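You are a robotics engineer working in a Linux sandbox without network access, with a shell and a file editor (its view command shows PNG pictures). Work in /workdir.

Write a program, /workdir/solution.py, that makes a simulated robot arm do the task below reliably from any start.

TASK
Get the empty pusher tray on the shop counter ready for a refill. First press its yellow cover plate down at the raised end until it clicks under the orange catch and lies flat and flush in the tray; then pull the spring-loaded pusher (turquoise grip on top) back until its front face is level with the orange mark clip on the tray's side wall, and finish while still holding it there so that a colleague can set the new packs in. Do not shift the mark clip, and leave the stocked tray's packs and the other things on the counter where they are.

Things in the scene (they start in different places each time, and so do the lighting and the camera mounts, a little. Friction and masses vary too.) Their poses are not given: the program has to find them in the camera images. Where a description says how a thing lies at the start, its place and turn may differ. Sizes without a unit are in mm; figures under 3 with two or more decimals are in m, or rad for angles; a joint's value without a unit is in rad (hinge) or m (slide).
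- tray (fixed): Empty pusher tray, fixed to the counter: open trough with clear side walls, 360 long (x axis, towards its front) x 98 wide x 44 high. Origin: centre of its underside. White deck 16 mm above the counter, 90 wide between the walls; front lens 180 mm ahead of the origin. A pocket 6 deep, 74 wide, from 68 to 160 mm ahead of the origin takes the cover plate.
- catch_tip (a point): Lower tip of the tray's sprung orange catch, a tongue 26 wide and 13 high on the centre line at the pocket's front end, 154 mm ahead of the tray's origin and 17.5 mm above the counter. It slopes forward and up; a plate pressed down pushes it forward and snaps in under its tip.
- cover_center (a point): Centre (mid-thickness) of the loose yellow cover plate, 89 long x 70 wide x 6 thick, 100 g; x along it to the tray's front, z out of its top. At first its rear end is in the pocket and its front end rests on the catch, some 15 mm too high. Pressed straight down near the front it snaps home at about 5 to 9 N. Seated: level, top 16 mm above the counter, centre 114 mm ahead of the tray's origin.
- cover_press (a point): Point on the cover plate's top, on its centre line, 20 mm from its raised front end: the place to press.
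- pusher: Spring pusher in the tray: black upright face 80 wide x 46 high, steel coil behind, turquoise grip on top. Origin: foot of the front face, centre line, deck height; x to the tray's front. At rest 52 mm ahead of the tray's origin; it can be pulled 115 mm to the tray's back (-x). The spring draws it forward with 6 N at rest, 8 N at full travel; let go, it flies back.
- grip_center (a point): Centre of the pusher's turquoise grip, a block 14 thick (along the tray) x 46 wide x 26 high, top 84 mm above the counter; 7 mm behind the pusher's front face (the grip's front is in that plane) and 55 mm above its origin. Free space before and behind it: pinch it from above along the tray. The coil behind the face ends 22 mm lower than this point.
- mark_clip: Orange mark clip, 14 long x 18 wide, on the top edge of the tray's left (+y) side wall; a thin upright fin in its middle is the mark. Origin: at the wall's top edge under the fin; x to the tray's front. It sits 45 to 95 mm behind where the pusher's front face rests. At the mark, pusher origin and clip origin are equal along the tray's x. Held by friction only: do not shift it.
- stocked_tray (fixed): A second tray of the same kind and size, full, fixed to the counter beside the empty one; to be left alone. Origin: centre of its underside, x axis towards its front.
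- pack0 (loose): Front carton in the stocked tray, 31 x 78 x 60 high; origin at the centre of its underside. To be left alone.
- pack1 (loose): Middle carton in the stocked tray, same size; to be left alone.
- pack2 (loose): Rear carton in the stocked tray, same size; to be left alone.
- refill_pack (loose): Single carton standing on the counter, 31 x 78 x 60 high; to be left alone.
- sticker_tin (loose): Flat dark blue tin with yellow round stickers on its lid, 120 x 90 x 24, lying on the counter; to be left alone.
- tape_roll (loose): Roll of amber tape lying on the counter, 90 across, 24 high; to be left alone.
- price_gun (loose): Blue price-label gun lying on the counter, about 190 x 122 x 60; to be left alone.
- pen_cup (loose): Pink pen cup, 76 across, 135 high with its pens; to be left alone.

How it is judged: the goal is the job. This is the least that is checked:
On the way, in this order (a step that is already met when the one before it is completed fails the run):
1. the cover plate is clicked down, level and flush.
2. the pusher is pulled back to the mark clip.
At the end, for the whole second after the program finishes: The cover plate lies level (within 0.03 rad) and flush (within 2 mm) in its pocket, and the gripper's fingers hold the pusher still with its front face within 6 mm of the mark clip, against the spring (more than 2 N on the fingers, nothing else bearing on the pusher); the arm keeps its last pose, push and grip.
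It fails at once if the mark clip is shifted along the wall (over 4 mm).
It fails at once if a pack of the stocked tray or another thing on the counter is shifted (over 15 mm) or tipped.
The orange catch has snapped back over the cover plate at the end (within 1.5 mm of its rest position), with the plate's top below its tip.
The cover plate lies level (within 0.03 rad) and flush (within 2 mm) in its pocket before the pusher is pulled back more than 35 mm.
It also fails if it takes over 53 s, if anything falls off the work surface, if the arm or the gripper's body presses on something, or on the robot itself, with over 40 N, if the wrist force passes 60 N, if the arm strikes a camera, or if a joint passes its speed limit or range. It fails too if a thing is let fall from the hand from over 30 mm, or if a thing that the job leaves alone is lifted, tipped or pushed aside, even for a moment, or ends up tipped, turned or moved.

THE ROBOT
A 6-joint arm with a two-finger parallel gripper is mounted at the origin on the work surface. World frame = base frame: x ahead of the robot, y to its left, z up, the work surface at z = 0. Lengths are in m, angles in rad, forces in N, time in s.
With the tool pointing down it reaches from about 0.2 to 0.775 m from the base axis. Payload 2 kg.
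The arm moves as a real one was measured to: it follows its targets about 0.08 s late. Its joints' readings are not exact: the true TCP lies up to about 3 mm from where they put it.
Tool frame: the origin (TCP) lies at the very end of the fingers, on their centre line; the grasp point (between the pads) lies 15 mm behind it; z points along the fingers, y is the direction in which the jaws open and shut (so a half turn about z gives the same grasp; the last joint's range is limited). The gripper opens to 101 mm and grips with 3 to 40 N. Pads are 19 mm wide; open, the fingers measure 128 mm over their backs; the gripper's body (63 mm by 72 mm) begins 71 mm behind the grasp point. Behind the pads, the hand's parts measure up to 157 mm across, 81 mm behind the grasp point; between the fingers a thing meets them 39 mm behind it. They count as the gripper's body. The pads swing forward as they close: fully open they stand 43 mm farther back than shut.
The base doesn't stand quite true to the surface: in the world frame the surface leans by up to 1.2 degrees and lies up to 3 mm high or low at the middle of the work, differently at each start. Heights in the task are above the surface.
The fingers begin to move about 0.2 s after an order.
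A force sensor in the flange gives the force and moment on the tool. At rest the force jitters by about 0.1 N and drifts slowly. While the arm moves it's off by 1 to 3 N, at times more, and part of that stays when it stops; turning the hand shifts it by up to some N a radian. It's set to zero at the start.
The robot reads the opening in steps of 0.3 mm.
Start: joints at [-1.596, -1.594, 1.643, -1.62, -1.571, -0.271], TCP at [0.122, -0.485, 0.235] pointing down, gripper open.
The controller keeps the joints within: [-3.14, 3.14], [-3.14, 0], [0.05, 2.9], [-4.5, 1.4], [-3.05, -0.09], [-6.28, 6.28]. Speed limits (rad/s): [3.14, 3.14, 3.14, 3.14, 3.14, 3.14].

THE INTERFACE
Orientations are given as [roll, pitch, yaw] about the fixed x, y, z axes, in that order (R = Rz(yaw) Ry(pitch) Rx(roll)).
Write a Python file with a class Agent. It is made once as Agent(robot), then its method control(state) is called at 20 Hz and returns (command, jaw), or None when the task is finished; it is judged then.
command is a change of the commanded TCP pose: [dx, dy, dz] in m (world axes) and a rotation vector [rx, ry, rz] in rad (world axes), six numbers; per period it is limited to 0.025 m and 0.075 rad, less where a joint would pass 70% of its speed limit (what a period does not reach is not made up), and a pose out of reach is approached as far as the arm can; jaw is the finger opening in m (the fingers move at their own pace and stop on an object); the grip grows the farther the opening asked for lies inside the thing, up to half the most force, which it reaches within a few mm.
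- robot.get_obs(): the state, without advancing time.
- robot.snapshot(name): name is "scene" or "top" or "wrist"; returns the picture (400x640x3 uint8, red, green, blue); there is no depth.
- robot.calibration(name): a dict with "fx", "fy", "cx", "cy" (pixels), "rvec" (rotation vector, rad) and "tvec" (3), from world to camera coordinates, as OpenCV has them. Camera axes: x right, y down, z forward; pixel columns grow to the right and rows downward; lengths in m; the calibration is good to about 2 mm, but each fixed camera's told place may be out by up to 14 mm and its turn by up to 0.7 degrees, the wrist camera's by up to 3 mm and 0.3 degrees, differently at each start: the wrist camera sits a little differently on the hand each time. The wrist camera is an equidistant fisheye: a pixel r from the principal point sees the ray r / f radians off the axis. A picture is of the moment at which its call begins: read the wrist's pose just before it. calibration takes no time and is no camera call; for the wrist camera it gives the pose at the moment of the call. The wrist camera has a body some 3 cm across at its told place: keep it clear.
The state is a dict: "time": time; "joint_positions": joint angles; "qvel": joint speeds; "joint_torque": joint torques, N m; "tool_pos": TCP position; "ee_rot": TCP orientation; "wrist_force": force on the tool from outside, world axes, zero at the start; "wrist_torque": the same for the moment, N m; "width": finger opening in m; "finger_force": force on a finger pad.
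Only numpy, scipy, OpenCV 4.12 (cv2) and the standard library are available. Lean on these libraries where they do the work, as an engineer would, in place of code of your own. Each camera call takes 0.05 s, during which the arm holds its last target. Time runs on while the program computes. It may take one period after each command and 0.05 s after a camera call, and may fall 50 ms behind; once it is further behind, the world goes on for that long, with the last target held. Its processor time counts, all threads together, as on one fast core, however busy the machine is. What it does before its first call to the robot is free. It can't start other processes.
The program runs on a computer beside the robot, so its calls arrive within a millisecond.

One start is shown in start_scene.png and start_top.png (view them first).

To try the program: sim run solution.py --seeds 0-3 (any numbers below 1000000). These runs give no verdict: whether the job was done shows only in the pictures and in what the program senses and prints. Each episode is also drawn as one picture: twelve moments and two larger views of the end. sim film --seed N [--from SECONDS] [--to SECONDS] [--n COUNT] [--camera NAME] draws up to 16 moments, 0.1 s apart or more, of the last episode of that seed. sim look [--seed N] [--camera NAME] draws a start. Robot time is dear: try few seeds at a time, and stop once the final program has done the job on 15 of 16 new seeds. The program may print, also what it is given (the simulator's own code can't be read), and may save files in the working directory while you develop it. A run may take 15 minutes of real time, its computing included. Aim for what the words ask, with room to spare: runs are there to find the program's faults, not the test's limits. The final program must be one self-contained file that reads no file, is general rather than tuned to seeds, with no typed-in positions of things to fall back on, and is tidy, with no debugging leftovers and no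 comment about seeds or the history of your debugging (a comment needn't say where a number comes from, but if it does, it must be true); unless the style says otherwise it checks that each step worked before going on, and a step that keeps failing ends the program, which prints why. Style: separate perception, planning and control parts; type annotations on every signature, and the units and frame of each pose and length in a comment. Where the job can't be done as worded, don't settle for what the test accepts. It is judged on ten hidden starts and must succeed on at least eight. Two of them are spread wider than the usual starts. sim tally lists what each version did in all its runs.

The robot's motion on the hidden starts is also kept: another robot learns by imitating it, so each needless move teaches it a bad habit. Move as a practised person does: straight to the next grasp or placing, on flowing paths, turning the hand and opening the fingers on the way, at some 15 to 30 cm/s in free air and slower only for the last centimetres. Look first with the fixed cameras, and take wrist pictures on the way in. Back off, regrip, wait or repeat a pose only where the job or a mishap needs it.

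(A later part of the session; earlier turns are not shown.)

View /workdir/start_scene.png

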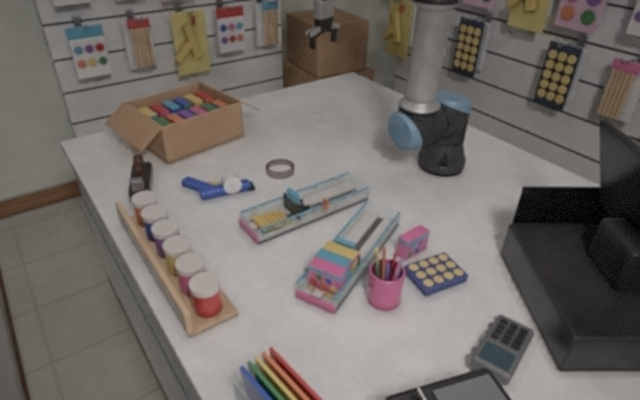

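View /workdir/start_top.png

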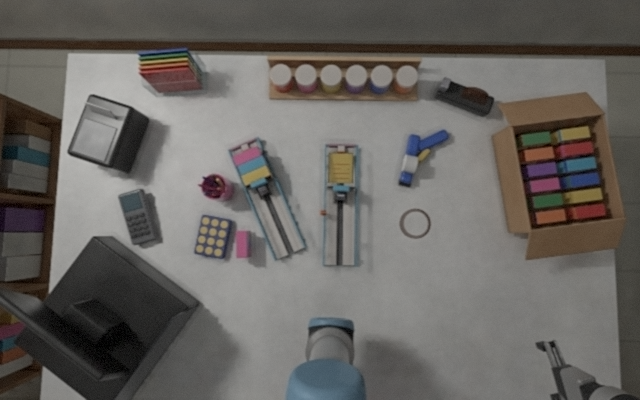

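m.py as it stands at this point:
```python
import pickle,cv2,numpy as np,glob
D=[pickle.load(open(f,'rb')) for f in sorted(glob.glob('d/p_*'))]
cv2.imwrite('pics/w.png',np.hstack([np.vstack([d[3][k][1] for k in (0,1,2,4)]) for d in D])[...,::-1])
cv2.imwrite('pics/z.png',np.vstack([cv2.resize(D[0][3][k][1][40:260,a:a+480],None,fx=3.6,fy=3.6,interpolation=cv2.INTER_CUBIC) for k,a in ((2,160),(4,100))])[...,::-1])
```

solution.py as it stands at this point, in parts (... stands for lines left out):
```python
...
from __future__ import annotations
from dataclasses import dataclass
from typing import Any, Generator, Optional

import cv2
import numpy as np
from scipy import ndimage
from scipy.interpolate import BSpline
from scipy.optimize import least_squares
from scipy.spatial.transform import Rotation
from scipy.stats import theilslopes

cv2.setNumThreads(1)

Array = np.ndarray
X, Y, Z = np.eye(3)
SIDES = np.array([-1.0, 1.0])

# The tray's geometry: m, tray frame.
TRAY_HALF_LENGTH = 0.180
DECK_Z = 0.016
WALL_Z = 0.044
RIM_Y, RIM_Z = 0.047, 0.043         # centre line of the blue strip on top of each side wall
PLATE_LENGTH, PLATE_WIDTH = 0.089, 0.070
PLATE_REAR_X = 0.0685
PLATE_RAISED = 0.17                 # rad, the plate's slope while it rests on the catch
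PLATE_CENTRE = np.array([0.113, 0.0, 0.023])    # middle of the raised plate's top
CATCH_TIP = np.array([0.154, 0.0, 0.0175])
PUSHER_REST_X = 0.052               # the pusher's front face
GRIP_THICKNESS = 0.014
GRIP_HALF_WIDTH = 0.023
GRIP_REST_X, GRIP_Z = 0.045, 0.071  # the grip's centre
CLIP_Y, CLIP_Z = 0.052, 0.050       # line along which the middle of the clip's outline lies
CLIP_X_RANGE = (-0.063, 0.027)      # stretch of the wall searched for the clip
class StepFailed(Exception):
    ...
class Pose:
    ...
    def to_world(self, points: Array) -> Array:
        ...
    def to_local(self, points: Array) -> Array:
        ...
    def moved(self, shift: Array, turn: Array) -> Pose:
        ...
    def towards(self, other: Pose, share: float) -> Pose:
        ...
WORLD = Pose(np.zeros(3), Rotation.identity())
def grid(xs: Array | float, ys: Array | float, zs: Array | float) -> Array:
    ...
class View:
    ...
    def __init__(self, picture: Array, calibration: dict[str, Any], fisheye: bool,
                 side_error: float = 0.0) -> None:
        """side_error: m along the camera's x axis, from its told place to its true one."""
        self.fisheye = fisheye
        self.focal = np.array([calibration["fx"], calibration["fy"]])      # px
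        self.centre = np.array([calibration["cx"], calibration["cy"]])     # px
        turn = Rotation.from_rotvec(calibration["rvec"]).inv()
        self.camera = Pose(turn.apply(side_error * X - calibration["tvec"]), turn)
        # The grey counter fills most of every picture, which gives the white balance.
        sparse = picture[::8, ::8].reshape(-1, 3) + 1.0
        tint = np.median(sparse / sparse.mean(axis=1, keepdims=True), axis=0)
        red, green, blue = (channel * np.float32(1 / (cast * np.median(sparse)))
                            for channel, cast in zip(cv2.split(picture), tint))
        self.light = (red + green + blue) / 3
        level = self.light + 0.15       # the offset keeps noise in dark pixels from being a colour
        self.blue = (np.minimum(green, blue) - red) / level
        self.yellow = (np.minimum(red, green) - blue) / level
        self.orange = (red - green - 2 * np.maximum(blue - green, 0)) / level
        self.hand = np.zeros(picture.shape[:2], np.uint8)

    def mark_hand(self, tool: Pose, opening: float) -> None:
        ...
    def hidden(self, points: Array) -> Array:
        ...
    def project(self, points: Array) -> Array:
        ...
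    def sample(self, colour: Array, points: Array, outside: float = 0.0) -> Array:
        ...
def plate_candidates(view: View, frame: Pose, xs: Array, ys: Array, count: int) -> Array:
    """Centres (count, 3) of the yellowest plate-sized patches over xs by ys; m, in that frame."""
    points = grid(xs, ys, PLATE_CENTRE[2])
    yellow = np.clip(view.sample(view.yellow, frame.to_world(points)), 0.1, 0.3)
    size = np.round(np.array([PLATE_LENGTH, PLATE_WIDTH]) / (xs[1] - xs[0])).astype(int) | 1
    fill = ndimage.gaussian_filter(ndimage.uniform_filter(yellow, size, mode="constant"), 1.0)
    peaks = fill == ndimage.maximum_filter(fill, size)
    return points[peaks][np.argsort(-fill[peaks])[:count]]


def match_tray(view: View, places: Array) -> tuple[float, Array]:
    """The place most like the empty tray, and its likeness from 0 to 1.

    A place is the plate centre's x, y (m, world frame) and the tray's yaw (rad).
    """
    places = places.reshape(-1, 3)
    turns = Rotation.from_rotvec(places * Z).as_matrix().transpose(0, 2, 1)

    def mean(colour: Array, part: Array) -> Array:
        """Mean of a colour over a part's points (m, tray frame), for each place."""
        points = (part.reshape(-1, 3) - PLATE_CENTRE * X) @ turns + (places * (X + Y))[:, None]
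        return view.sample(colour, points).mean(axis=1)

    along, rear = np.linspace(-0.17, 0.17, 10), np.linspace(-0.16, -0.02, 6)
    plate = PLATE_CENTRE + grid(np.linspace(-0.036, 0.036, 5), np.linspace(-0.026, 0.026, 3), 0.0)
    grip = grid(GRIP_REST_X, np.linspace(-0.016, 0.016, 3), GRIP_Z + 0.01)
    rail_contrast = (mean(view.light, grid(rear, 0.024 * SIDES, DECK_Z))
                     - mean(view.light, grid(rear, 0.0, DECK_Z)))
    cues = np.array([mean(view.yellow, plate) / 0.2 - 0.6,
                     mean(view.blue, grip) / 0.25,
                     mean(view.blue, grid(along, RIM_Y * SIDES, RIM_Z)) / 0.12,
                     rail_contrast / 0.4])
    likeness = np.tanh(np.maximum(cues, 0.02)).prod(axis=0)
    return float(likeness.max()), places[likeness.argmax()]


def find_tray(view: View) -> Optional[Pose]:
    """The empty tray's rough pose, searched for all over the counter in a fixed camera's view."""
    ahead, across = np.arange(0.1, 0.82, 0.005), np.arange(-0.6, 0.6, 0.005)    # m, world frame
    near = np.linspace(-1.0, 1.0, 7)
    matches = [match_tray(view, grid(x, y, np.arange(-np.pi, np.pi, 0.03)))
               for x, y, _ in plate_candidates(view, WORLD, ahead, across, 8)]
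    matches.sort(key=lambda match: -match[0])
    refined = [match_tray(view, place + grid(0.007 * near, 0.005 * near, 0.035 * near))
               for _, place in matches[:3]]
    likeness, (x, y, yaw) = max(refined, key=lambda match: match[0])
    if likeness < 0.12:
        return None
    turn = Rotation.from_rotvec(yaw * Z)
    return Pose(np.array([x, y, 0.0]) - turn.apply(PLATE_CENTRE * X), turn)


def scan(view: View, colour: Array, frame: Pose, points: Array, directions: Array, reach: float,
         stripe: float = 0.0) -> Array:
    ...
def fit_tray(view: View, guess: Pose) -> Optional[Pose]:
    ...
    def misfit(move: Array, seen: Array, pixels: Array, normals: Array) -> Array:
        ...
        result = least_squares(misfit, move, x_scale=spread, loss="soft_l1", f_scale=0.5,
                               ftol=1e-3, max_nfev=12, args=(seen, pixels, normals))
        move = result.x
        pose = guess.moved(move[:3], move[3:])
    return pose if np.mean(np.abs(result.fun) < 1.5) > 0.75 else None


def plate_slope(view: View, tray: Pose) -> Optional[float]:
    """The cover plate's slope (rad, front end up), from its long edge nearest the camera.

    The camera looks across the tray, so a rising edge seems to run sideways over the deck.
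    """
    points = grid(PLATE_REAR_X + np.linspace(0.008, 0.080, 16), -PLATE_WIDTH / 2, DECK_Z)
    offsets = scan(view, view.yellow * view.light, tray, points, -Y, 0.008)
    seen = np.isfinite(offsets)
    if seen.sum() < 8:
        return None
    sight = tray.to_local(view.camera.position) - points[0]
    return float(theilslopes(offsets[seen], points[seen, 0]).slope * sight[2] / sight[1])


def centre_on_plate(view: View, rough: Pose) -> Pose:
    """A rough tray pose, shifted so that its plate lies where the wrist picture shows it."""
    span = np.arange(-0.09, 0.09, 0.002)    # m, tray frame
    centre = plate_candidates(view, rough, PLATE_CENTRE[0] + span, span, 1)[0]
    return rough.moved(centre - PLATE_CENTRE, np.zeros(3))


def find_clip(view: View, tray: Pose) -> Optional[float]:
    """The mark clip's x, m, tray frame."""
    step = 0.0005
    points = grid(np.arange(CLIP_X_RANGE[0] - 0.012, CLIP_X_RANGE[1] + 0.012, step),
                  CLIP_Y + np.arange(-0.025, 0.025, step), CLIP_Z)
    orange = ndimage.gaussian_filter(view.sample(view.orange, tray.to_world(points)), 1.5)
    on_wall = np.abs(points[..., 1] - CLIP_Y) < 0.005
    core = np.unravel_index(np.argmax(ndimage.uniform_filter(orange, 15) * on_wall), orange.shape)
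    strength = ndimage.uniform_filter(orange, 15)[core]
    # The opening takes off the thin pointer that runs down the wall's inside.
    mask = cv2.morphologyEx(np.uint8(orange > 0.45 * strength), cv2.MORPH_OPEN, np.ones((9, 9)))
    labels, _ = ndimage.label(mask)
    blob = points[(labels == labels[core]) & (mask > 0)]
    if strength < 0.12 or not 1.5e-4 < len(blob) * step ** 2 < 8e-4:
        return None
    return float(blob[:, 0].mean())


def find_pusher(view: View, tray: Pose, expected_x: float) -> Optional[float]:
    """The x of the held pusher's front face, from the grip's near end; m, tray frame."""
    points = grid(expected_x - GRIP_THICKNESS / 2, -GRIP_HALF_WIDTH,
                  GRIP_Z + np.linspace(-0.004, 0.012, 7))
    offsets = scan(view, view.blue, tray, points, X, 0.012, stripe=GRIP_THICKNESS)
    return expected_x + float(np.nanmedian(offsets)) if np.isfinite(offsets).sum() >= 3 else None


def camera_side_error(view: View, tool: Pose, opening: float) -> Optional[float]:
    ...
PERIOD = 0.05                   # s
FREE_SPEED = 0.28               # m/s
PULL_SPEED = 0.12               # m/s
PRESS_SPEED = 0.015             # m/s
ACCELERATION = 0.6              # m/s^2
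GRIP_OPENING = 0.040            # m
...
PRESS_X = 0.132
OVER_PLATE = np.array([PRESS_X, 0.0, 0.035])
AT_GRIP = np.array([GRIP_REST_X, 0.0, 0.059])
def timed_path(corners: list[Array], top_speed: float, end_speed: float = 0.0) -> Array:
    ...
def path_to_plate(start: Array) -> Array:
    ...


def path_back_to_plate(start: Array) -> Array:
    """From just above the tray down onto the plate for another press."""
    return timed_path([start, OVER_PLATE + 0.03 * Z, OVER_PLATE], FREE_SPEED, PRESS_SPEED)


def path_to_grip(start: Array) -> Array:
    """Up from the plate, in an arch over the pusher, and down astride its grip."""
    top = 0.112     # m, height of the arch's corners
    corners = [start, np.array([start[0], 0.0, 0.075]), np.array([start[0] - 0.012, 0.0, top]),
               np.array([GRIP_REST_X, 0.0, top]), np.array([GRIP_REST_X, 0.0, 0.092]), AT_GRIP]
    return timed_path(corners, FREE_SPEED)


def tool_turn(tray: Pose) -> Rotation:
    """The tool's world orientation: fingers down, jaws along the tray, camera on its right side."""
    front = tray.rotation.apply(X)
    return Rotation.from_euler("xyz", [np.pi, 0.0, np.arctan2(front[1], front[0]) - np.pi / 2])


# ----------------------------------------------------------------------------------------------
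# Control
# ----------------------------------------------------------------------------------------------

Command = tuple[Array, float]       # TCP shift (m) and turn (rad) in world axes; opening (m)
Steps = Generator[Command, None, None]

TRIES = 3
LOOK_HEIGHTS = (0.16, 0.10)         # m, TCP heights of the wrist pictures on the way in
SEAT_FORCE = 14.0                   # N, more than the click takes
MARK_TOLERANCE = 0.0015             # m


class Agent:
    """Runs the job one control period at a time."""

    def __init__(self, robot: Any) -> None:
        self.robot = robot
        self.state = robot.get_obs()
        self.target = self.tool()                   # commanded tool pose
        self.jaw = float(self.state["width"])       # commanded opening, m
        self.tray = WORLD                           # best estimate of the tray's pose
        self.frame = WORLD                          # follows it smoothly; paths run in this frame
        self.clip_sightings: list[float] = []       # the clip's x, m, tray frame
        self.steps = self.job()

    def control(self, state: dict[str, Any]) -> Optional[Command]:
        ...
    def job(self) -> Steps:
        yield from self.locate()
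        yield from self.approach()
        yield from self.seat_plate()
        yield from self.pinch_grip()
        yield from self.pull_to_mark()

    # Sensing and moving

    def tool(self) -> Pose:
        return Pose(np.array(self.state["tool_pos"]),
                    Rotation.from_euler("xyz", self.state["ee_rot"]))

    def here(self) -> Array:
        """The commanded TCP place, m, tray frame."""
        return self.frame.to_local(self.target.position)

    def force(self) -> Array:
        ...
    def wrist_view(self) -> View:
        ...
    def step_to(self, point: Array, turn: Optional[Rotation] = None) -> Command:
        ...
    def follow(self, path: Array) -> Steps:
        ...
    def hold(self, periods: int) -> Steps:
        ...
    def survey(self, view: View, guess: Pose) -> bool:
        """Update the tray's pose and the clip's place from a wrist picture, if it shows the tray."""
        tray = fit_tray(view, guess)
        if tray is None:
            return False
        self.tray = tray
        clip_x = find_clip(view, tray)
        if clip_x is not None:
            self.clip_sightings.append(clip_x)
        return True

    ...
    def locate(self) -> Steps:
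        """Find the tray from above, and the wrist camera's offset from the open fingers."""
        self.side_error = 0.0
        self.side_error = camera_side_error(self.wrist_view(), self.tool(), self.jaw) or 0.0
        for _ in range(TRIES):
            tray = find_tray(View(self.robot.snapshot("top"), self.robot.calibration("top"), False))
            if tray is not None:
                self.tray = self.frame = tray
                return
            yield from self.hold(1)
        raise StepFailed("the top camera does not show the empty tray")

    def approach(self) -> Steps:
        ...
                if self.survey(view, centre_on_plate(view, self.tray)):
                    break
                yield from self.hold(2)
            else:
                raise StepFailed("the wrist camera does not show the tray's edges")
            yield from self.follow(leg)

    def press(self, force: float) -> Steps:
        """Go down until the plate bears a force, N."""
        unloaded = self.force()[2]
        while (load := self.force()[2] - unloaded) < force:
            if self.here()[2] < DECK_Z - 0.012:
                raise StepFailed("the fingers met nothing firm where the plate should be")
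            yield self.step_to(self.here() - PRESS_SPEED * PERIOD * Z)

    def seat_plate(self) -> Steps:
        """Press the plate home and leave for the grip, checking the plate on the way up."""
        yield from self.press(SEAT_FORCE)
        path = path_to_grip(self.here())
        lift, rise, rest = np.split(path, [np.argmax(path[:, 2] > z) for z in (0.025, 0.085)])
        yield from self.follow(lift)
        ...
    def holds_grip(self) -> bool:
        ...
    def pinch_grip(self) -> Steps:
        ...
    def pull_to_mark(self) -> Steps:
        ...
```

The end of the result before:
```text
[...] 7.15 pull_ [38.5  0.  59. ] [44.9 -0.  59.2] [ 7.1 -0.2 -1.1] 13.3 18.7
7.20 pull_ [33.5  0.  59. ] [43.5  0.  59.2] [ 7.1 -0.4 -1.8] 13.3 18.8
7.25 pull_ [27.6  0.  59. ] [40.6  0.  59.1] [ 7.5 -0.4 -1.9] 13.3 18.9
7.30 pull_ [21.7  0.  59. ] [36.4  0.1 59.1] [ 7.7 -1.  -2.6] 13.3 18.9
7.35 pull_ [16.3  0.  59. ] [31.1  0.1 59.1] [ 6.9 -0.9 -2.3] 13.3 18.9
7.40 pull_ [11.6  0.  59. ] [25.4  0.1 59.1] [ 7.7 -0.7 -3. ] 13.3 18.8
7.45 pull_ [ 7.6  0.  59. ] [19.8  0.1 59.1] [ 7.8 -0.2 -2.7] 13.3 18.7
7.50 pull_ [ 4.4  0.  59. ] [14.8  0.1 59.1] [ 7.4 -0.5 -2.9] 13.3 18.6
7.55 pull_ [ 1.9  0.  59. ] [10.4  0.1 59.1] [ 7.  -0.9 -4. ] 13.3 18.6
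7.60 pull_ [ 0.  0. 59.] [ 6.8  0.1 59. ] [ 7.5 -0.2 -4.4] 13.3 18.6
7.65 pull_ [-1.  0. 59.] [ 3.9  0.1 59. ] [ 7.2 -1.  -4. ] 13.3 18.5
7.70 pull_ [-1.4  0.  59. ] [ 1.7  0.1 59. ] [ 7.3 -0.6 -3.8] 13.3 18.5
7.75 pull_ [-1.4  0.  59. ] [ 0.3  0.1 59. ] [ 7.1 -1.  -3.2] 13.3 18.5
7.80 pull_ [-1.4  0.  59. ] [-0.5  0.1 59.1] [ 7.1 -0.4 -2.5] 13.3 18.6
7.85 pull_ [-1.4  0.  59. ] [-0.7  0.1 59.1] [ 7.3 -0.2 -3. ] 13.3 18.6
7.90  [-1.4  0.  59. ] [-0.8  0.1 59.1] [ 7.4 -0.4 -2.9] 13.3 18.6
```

```bash
cd /workdir; cat > m.py <<'E'
import pickle,cv2,numpy as np,sys
D=[pickle.load(open(f'd/r_{k}.pkl','rb'))[1] for k in sys.argv[1:]]
cv2.imwrite('pics/z.png',np.vstack([np.hstack([cv2.resize(d[k][2][60:290,a:a+330],None,fx=3,fy=3,interpolation=cv2.INTER_CUBIC) for k,a in ((-2,220),(-1,50))]) for d in D])[...,::-1])
E
python3 m.py 235072 819116
```

View /workdir/pics/z.png

View /workdir/pics/film_20_0.png

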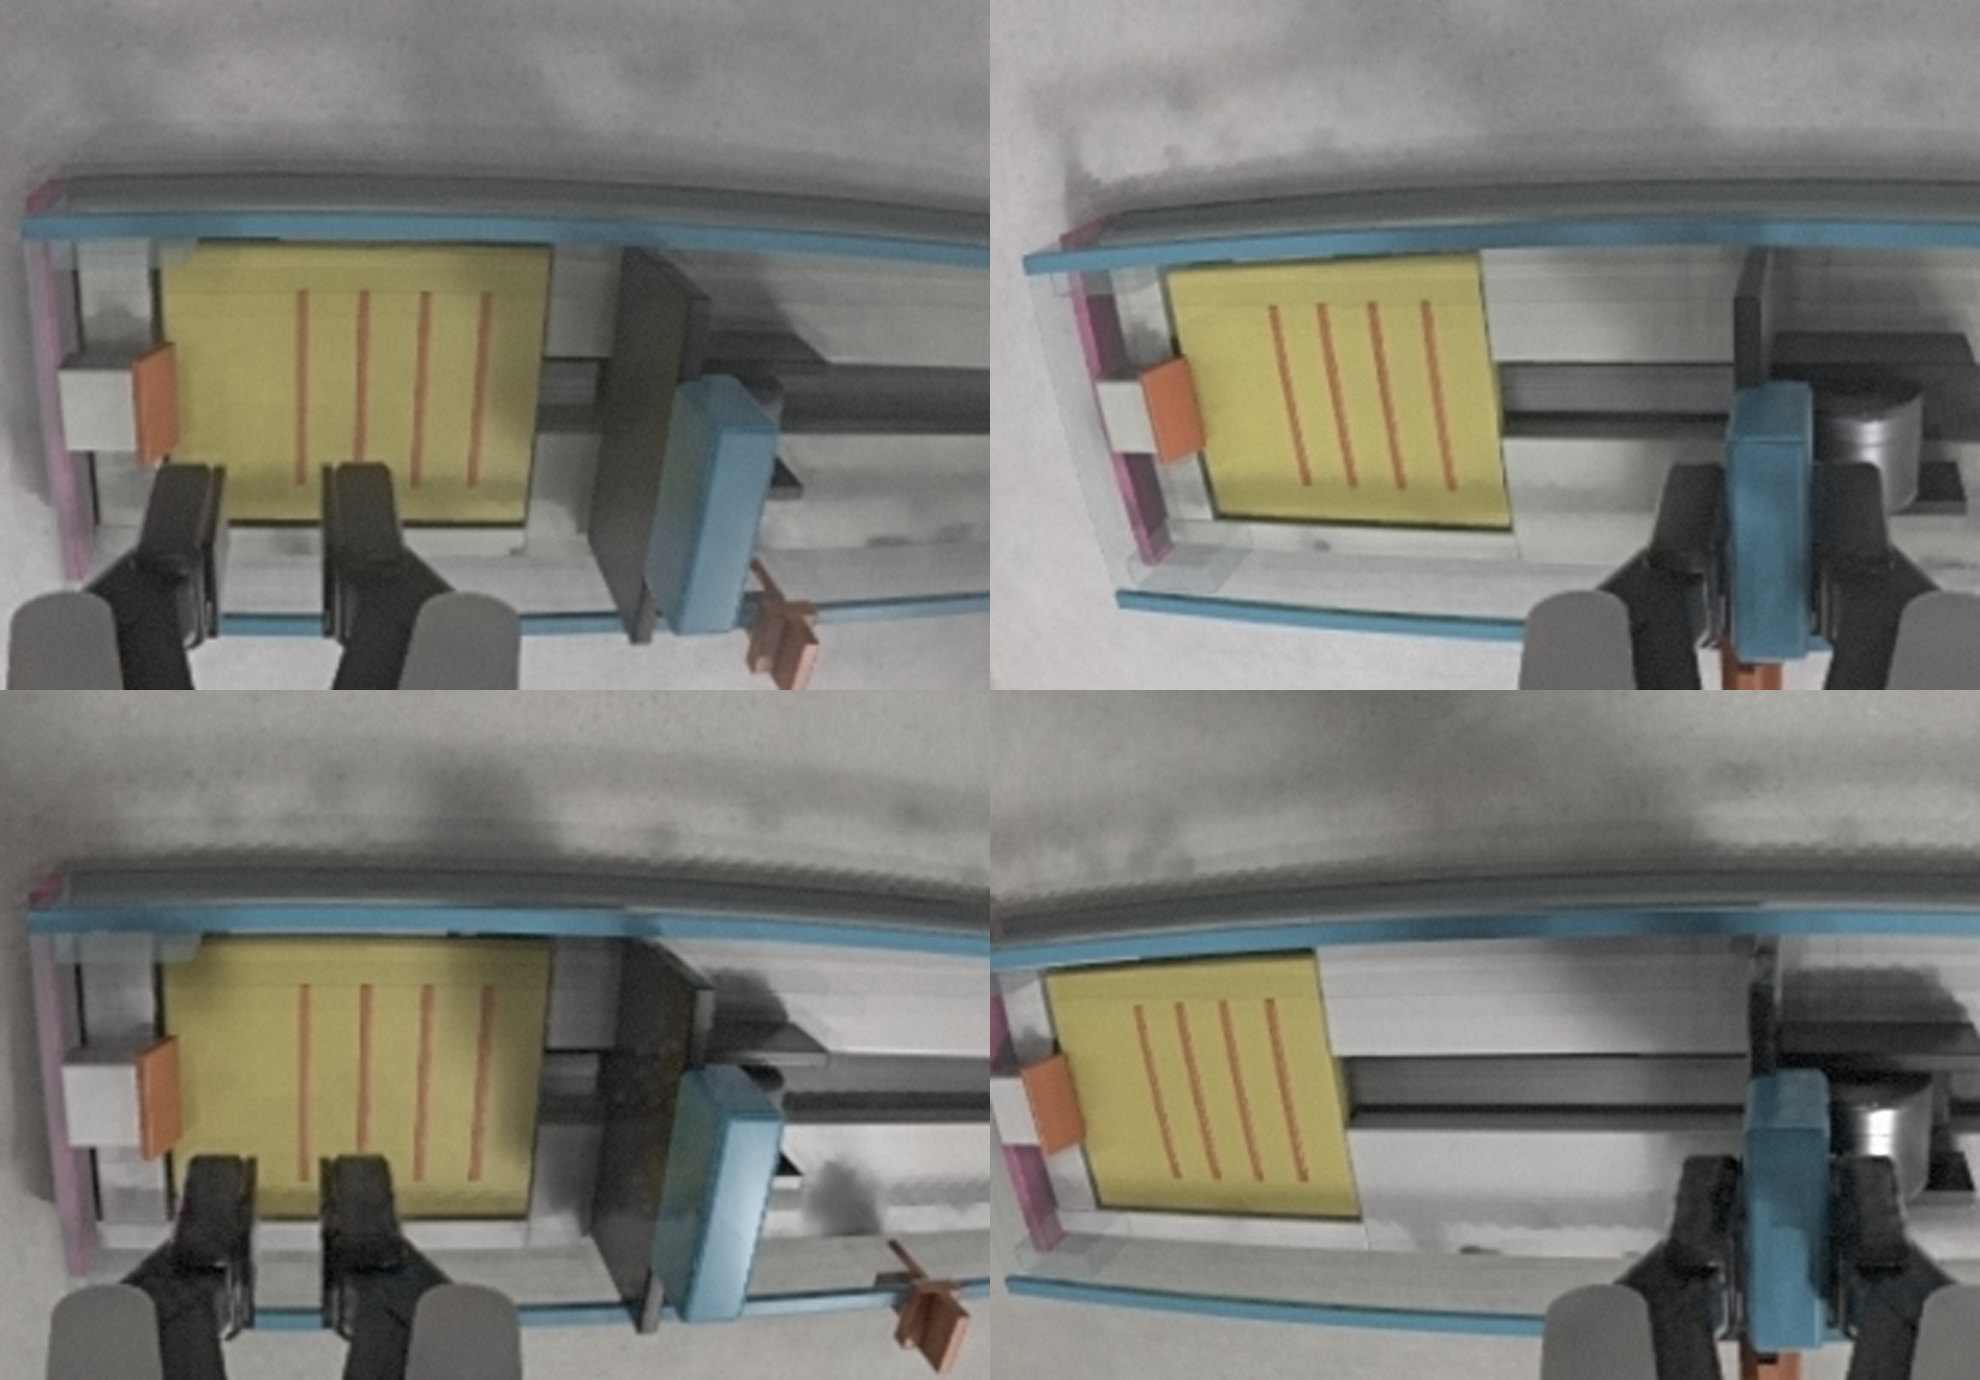

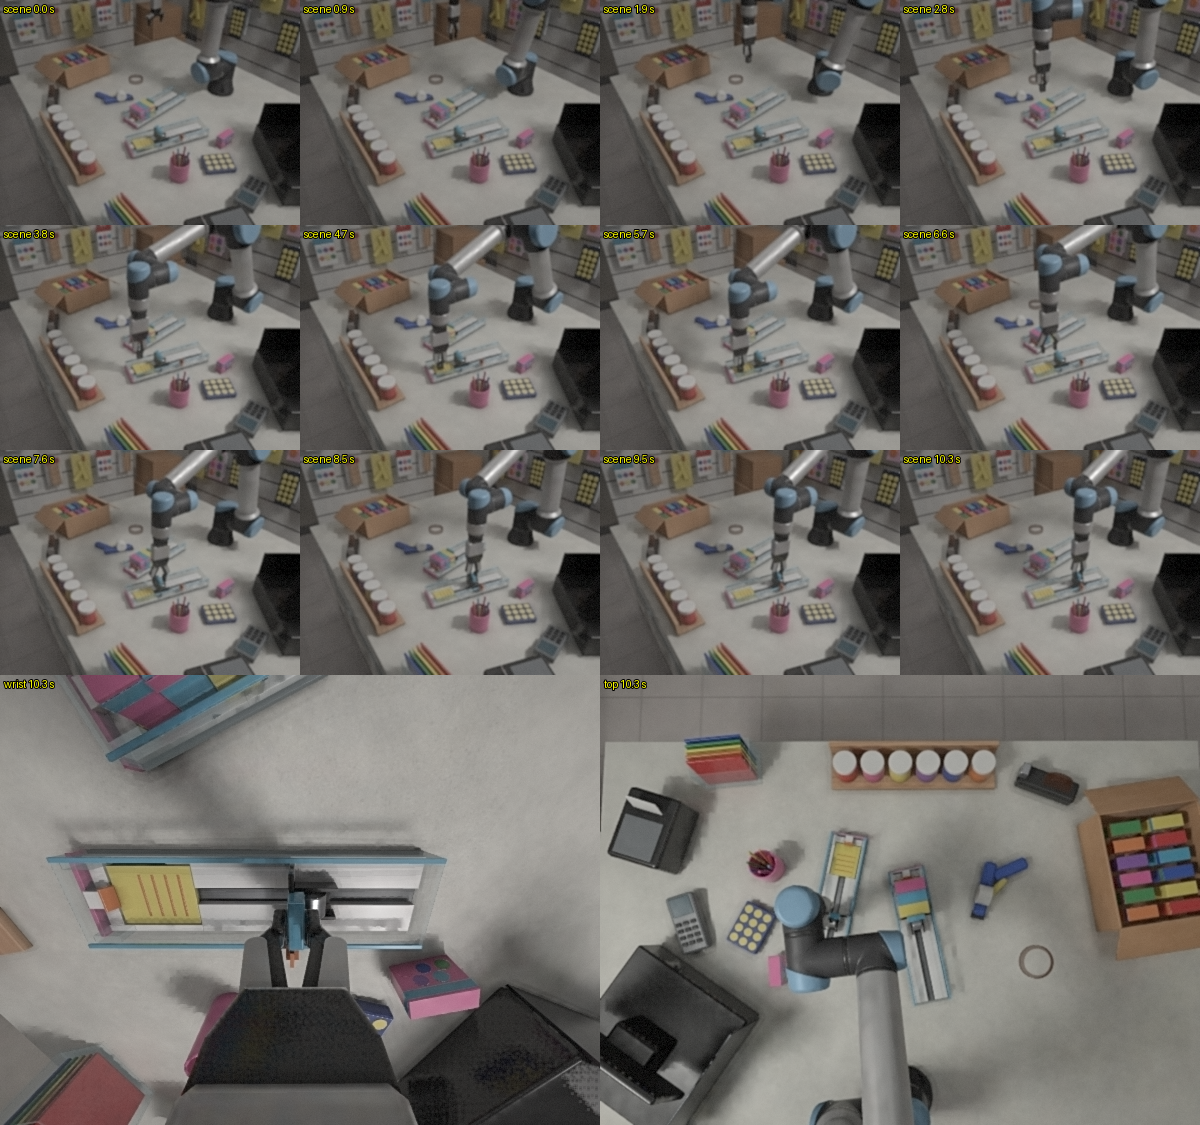

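```bash
cd /workdir; python3 - <<'E'
s=open('solution.py').read()
def cut(a,b,new):
    global s
    i=s.index(a);j=s.index(b,i) if b else len(s);s=s[:i]+new+s[j:]
def rep(a,b):
    global s
    assert a in s,a
    s=s.replace(a,b)
cut('def plate_slope','def centre_on_plate','''def catch_is_home(view: View, tray: Pose) -> bool:
    """Whether the catch's tip shows at its rest place, as it does only over a seated plate.

    A raised plate hides the tip, and one that is part way down holds it some 4 mm forward.
    """
    tip = CATCH_TIP + grid(0.0, np.linspace(-0.009, 0.009, 7), 0.0)
    offsets = scan(view, view.orange, tray, tip, -X, 0.008)
    return bool(np.mean(np.abs(offsets) < 0.002) > 0.5)


''')
rep("from scipy.stats import theilslopes\n","")
cut("PLATE_RAISED","PLATE_CENTRE","")
rep("self.orange = (red - green - 2 * np.maximum(blue - green, 0)) / level","self.orange = (red - green - np.maximum(2 * (blue - green), (green - blue) / 3)) / level")
rep("np.tanh(np.maximum(cues, 0.02)).prod(axis=0)","np.tanh(np.maximum(cues, floors[:, None])).prod(axis=0)")
rep("    likeness = np.tanh","    floors = np.array([0.02, 0.2, 0.2, 0.2])    # glare may wash out a cue, but the plate must show\n    likeness = np.tanh")
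rep("likeness < 0.12","likeness < 0.05")
cut("    on_wall = ","def find_pusher",'''    on_wall = ndimage.uniform_filter(orange, 15) * (np.abs(points[..., 1] - CLIP_Y) < 0.005)
    core = np.unravel_index(on_wall.argmax(), on_wall.shape)
    surround = points[core] + grid(0.008 * SIDES, 0.012 * SIDES, 0.0).reshape(-1, 3)
    if on_wall[core] < 0.1 or view.hidden(tray.to_world(surround)).any():
        return None
    # The opening takes off the thin pointer that runs down the wall's inside.
    mask = cv2.morphologyEx(np.uint8(orange > 0.4 * on_wall[core]), cv2.MORPH_OPEN, np.ones((9, 9)))
    labels, _ = ndimage.label(mask)
    blob = points[(labels == labels[core]) & (mask > 0)]
    area = len(blob) * step ** 2    # m^2
    return float(blob[:, 0].mean()) if 1.5e-4 < area < 8e-4 else None


''')
rep("    step = 0.0005\n","    step = 0.0005   # m\n")
cut("def path_to_grip","def tool_turn",'''def path_to_grip(start: Array) -> Array:
    """Up out of the tray, in an arch over the pusher, and down astride its grip."""
    corners = [(0.0, 0.075), (0.14, 0.112), (1.0, 0.112), (1.0, 0.092)]     # share of the way, z
    arch = [np.array([start[0] + share * (GRIP_REST_X - start[0]), 0.0, z]) for share, z in corners]
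    return timed_path([start, *arch, AT_GRIP], FREE_SPEED)


def path_along_tray(start: Array, distance: float) -> Array:
    """Straight along the pusher's track by a distance, m, positive to the front."""
    return timed_path([start, start + distance * X], PULL_SPEED)


''')
rep('''    """From just above the tray down onto the plate for another press."""
    return timed_path([start, OVER_PLATE + 0.03 * Z,''','''    """From above the tray down onto the plate for another press."""
    return timed_path([start, OVER_PLATE + 0.07 * Z,''')
rep("Steps = Generator[Command, None, None]\n","Steps = Generator[Command, None, None]\nAttempt = Generator[Command, None, bool]    # steps that end by telling whether they worked\n")
cut("SEAT_FORCE =","\n\nclass Agent",'''SEAT_FORCE = 11.0                   # N, with the plate down on the pocket's floor
JAM_FORCE = 24.0                    # N, with the plate still up
SPRING_FORCE = 2.5                  # N, the least that shows the pusher's spring is being held
MARK_TOLERANCE = 0.002              # m
''')
rep("        self.steps = self.job()","        self.side_error = 0.0                       # of the wrist camera, m along the tool's y\n        self.descent = np.empty((0, 3))             # rest of the path to the grip, m, tray frame\n        self.steps = self.job()")
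rep("        self.side_error = 0.0\n        self.side_error = camera","        self.side_error = camera")
rep('''        yield from self.pinch_grip()
        yield from self.pull_to_mark()
''','''        yield from self.draw_pusher()
''')
rep('''    def tool(self) -> Pose:
''','''    def tool(self) -> Pose:
        """The tool's measured pose, world frame."""
''')
rep("from a wrist picture, if it shows the tray.","from a wrist picture; False if unseen.")
cut("    def press(self",None,'''    def press(self) -> Steps:
        """Go straight down, through the click, until the plate gives no more."""
        unloaded = self.force()[2]
        while self.here()[2] > DECK_Z - 0.012:
            plate_down = self.tray.to_local(self.tool().position)[2] < DECK_Z + 0.004
            if self.force()[2] - unloaded > (SEAT_FORCE if plate_down else JAM_FORCE):
                return
            yield self.step_to(self.here() - PRESS_SPEED * PERIOD * Z)
        raise StepFailed("the fingers met nothing firm where the plate should be")

    def rise_to_look(self) -> Attempt:
        """Start for the grip, opening the fingers; at the arch's top, see if the plate is home."""
        path = path_to_grip(self.here())
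        rise, self.descent = np.split(path, [path[:, 2].argmax()])
        for point in rise:
            if point[2] > OVER_PLATE[2]:
                self.jaw = GRIP_OPENING
            yield self.step_to(point)
        view = self.wrist_view()
        self.survey(view, self.tray)
        return catch_is_home(view, self.tray)

    def seat_plate(self) -> Steps:
        """Press the plate until the catch is seen to have snapped over it."""
        for attempt in range(TRIES):
            if attempt:
                yield from self.follow(path_back_to_plate(self.here()))
            yield from self.press()
            if (yield from self.rise_to_look()):
                return
        raise StepFailed("the catch did not snap over the cover plate")

    def holds_grip(self) -> bool:
        return (abs(self.state["width"] - GRIP_THICKNESS) < 0.003
                and self.state["finger_force"] > 10.0)

    def pinch_grip(self) -> Attempt:
        """Come down astride the grip; the fingers are ordered shut early, as they start late."""
        for point in self.descent:
            if point[2] < GRIP_Z - 0.004:
                self.jaw = 0.0
            yield self.step_to(point)
        for _ in range(20):
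            if self.holds_grip():
                return True
            if self.state["width"] > GRIP_THICKNESS + 0.01:
                self.unloaded = self.force()
            yield from self.hold(1)
        return False

    def pull_to_mark(self) -> Attempt:
        """Pull until the pusher's face is seen level with the mark; False if the grip is lost."""
        mark_x, face_x = float(np.median(self.clip_sightings)), PUSHER_REST_X     # m, tray frame
        for _ in range(TRIES):
            yield from self.follow(path_along_tray(self.here(), mark_x - face_x))
            yield from self.hold(2)
            if not self.holds_grip():
                return False
            view = self.wrist_view()
            tray = fit_tray(view, self.tray) or self.tray
            held_x = tray.to_local(self.tool().position)[0] + GRIP_THICKNESS / 2
            seen_x = find_pusher(view, tray, held_x)
            face_x = held_x if seen_x is None else seen_x
            if abs(face_x - mark_x) < MARK_TOLERANCE:
                spring = (self.force() - self.unloaded)[0]
                if spring < SPRING_FORCE:
                    raise StepFailed("the pusher's spring does not bear on the fingers")
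                print(f"Done: plate seated, pusher held {1000 * (face_x - mark_x):+.1f} mm "
                      f"from the mark against {spring:.1f} N.")
                return True
        raise StepFailed("the pusher would not come level with the mark")

    def draw_pusher(self) -> Steps:
        """Take the grip and pull it to the mark, starting over if it is missed or slips out."""
        if not self.clip_sightings:
            raise StepFailed("no wrist picture showed the mark clip")
        for attempt in range(TRIES):
            if attempt and not (yield from self.rise_to_look()):
                raise StepFailed("the cover plate is no longer under its catch")
            if (yield from self.pinch_grip()) and (yield from self.pull_to_mark()):
                return
        raise StepFailed("the fingers could not keep hold of the pusher's grip")
''')
rep("        self.steps = self.job()","        self.unloaded = np.zeros(3)                 # force reading before the pinch, N, tray axes\n        self.steps = self.job()")
open('solution.py','w').write(s)
E
rm part1.py part2.py d/r_*; cat solution.py devtail.py > dev.py; sim run dev.py --seeds 2-7
cat > ev.py <<'E'
from solution import *
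import pickle,glob,os,sys
np.set_printoptions(precision=1,suppress=True,linewidth=220)
rows=[]
for f in sorted(glob.glob('d/r_*')):
    L,P=pickle.load(open(f,'rb'));o=[]
    for n,c,im,st,p,r,se in P[2:]:
        v=View(im,c,True,se);v.mark_hand(Pose(st['tool_pos'],Rotation.from_euler('xyz',st['ee_rot'])),st['width']);g=Pose(p,Rotation.from_rotvec(r))
        t=fit_tray(v,centre_on_plate(v,g) if len(o)<2 else g)
        if t is None: print('NOFIT',len(o));t=g
        o.append(1e3*np.nanmedian(scan(v,v.orange,t,CATCH_TIP+grid(0.,np.linspace(-.009,.009,7),0.),-X,.008)))
    hx=t.to_local(st['tool_pos'])[0]+.007;fx=find_pusher(v,t,hx)
    fin=hx+np.nanmedian(scan(v,v.orange,t,grid(hx,np.linspace(.055,.058,4),.064),X,.006,.003))
    F=np.array([l[4] for l in L]);ph=np.array([l[1] for l in L]);A=np.array([l[3] for l in L]);s=ph=='seat_plate';d=ph=='draw_pusher'
    print(f[4:10],'catch',np.array(o),'held %.1f seen %.1f fin %.1f'%(hx*1e3,(fx or np.nan)*1e3,fin*1e3),'touch %.1f low %.1f'%(A[s&(F[:,2]>3.5),2][0]*1e3,A[s,2].min()*1e3),'Fp',F[s,2].max().round(1),'pull',F[d].min(0),F[d].max(0),'dtmax %.2f'%np.diff([l[0] for l in L])[1:].max())
    Q=grid(np.arange(.19,-.08,-.0003),np.arange(-.055,.085,.0003),.044).transpose(1,0,2);rows.append(v.sample(im,t.to_world(Q)))
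if len(rows)%2: rows.append(rows[0]*0)
cv2.imwrite('pics/z.png',np.vstack([np.hstack(rows[i:i+2]) for i in range(0,len(rows),2)])[...,::-1])
E
python3 ev.py 2>&1 | grep -v -i -e warn -e append
```

View /workdir/pics/z.png

```text
seed 2: ran (9.4 s)
  peaks (forces smoothed over 0.04 s; joint_speed as a share of its limit): {'wrist_N': 17.66, 'joint_speed': 0.28}
  printed:
    Done: plate seated, pusher held -1.3 mm from the mark against 7.6 N.
    log 430852 [-0.0257 -0.0257 -0.0262]
seed 3: ran (8.85 s)
  peaks (forces smoothed over 0.04 s; joint_speed as a share of its limit): {'wrist_N': 12.9, 'joint_speed': 0.24}
  printed:
    Done: plate seated, pusher held +0.3 mm from the mark against 7.4 N.
    log 323486 [0.0008 0.0015]
seed 4: ran (9.5 s)
  peaks (forces smoothed over 0.04 s; joint_speed as a share of its limit): {'wrist_N': 31.49, 'joint_speed': 0.32}
  printed:
    Done: plate seated, pusher held +0.5 mm from the mark against 7.3 N.
    log 384030 [-0.0201 -0.021  -0.0208]
seed 5: ran (9.05 s)
  peaks (forces smoothed over 0.04 s; joint_speed as a share of its limit): {'wrist_N': 12.41, 'joint_speed': 0.26}
  printed:
    Done: plate seated, pusher held -1.0 mm from the mark against 7.7 N.
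    log 574650 [-0.0426 -0.0433 -0.043 ]
seed 6: ran (9.25 s)
  peaks (forces smoothed over 0.04 s; joint_speed as a share of its limit): {'wrist_N': 17.6, 'joint_speed': 0.27}
  printed:
    Done: plate seated, pusher held -0.7 mm from the mark against 7.4 N.
    log 540722 [0.0018 0.0015]
seed 7: ran (8.85 s)
  peaks (forces smoothed over 0.04 s; joint_speed as a share of its limit): {'wrist_N': 14.6, 'joint_speed': 0.26}
  printed:
    Done: plate seated, pusher held -0.2 mm from the mark against 7.4 N.
    log 975444 [-0.0159 -0.016  -0.0159]
seed 2 drawn, picture: /workdir/pics/film_26_2.png
seed 3 drawn, picture: /workdir/pics/film_26_3.png
seed 4 drawn, picture: /workdir/pics/film_26_4.png
seed 5 drawn, picture: /workdir/pics/film_26_5.png
seed 6 drawn, picture: /workdir/pics/film_26_6.png
seed 7 drawn, picture: /workdir/pics/film_26_7.png
6 run
  fin=hx+np.nanmedian(scan(v,v.orange,t,grid(hx,np.linspace(.055,.058,4),.064),X,.006,.003))
323486 catch [-5.  -4.6 -0.6  0.4] held 1.9 seen 1.5 fin 1.4 touch 27.9 low 16.8 Fp 14.3 pull [-2.7 -1.3 -7.1] [8.5 0.8 4.3] dtmax 0.10
384030 catch [-4.8 -4.  -0.2  0.2] held -19.7 seen -20.3 fin -20.0 touch 31.1 low 20.1 Fp 31.5 pull [-2.3  0.1 -6.4] [8.7 4.1 4.9] dtmax 0.10
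430852 catch [-4.8 -4.  -0.4  0.4] held -26.0 seen -27.0 fin nan touch 28.0 low 17.2 Fp 18.9 pull [-1.2 -3.3 -9.5] [8.5 0.4 0.9] dtmax 0.10
540722 catch [-4.4 -4.6 -0.8  0.4] held 2.0 seen 1.0 fin 0.7 touch 25.1 low 14.8 Fp 19.2 pull [-0.9 -1.1 -9.7] [9.  1.4 2.9] dtmax 0.10
574650 catch [-4.  -3.6 -0.6  0.8] held -42.7 seen -43.9 fin -42.8 touch 28.1 low 17.5 Fp 14.1 pull [ 0.4 -4.4 -8.9] [10.1  0.9  2.3] dtmax 0.10
975444 catch [-5.2 -4.6 -0.4  0.2] held -15.3 seen -16.1 fin -16.4 touch 26.5 low 15.4 Fp 15.8 pull [-1.1 -2.1 -6.9] [8.6 0.  3.9] dtmax 0.10
```

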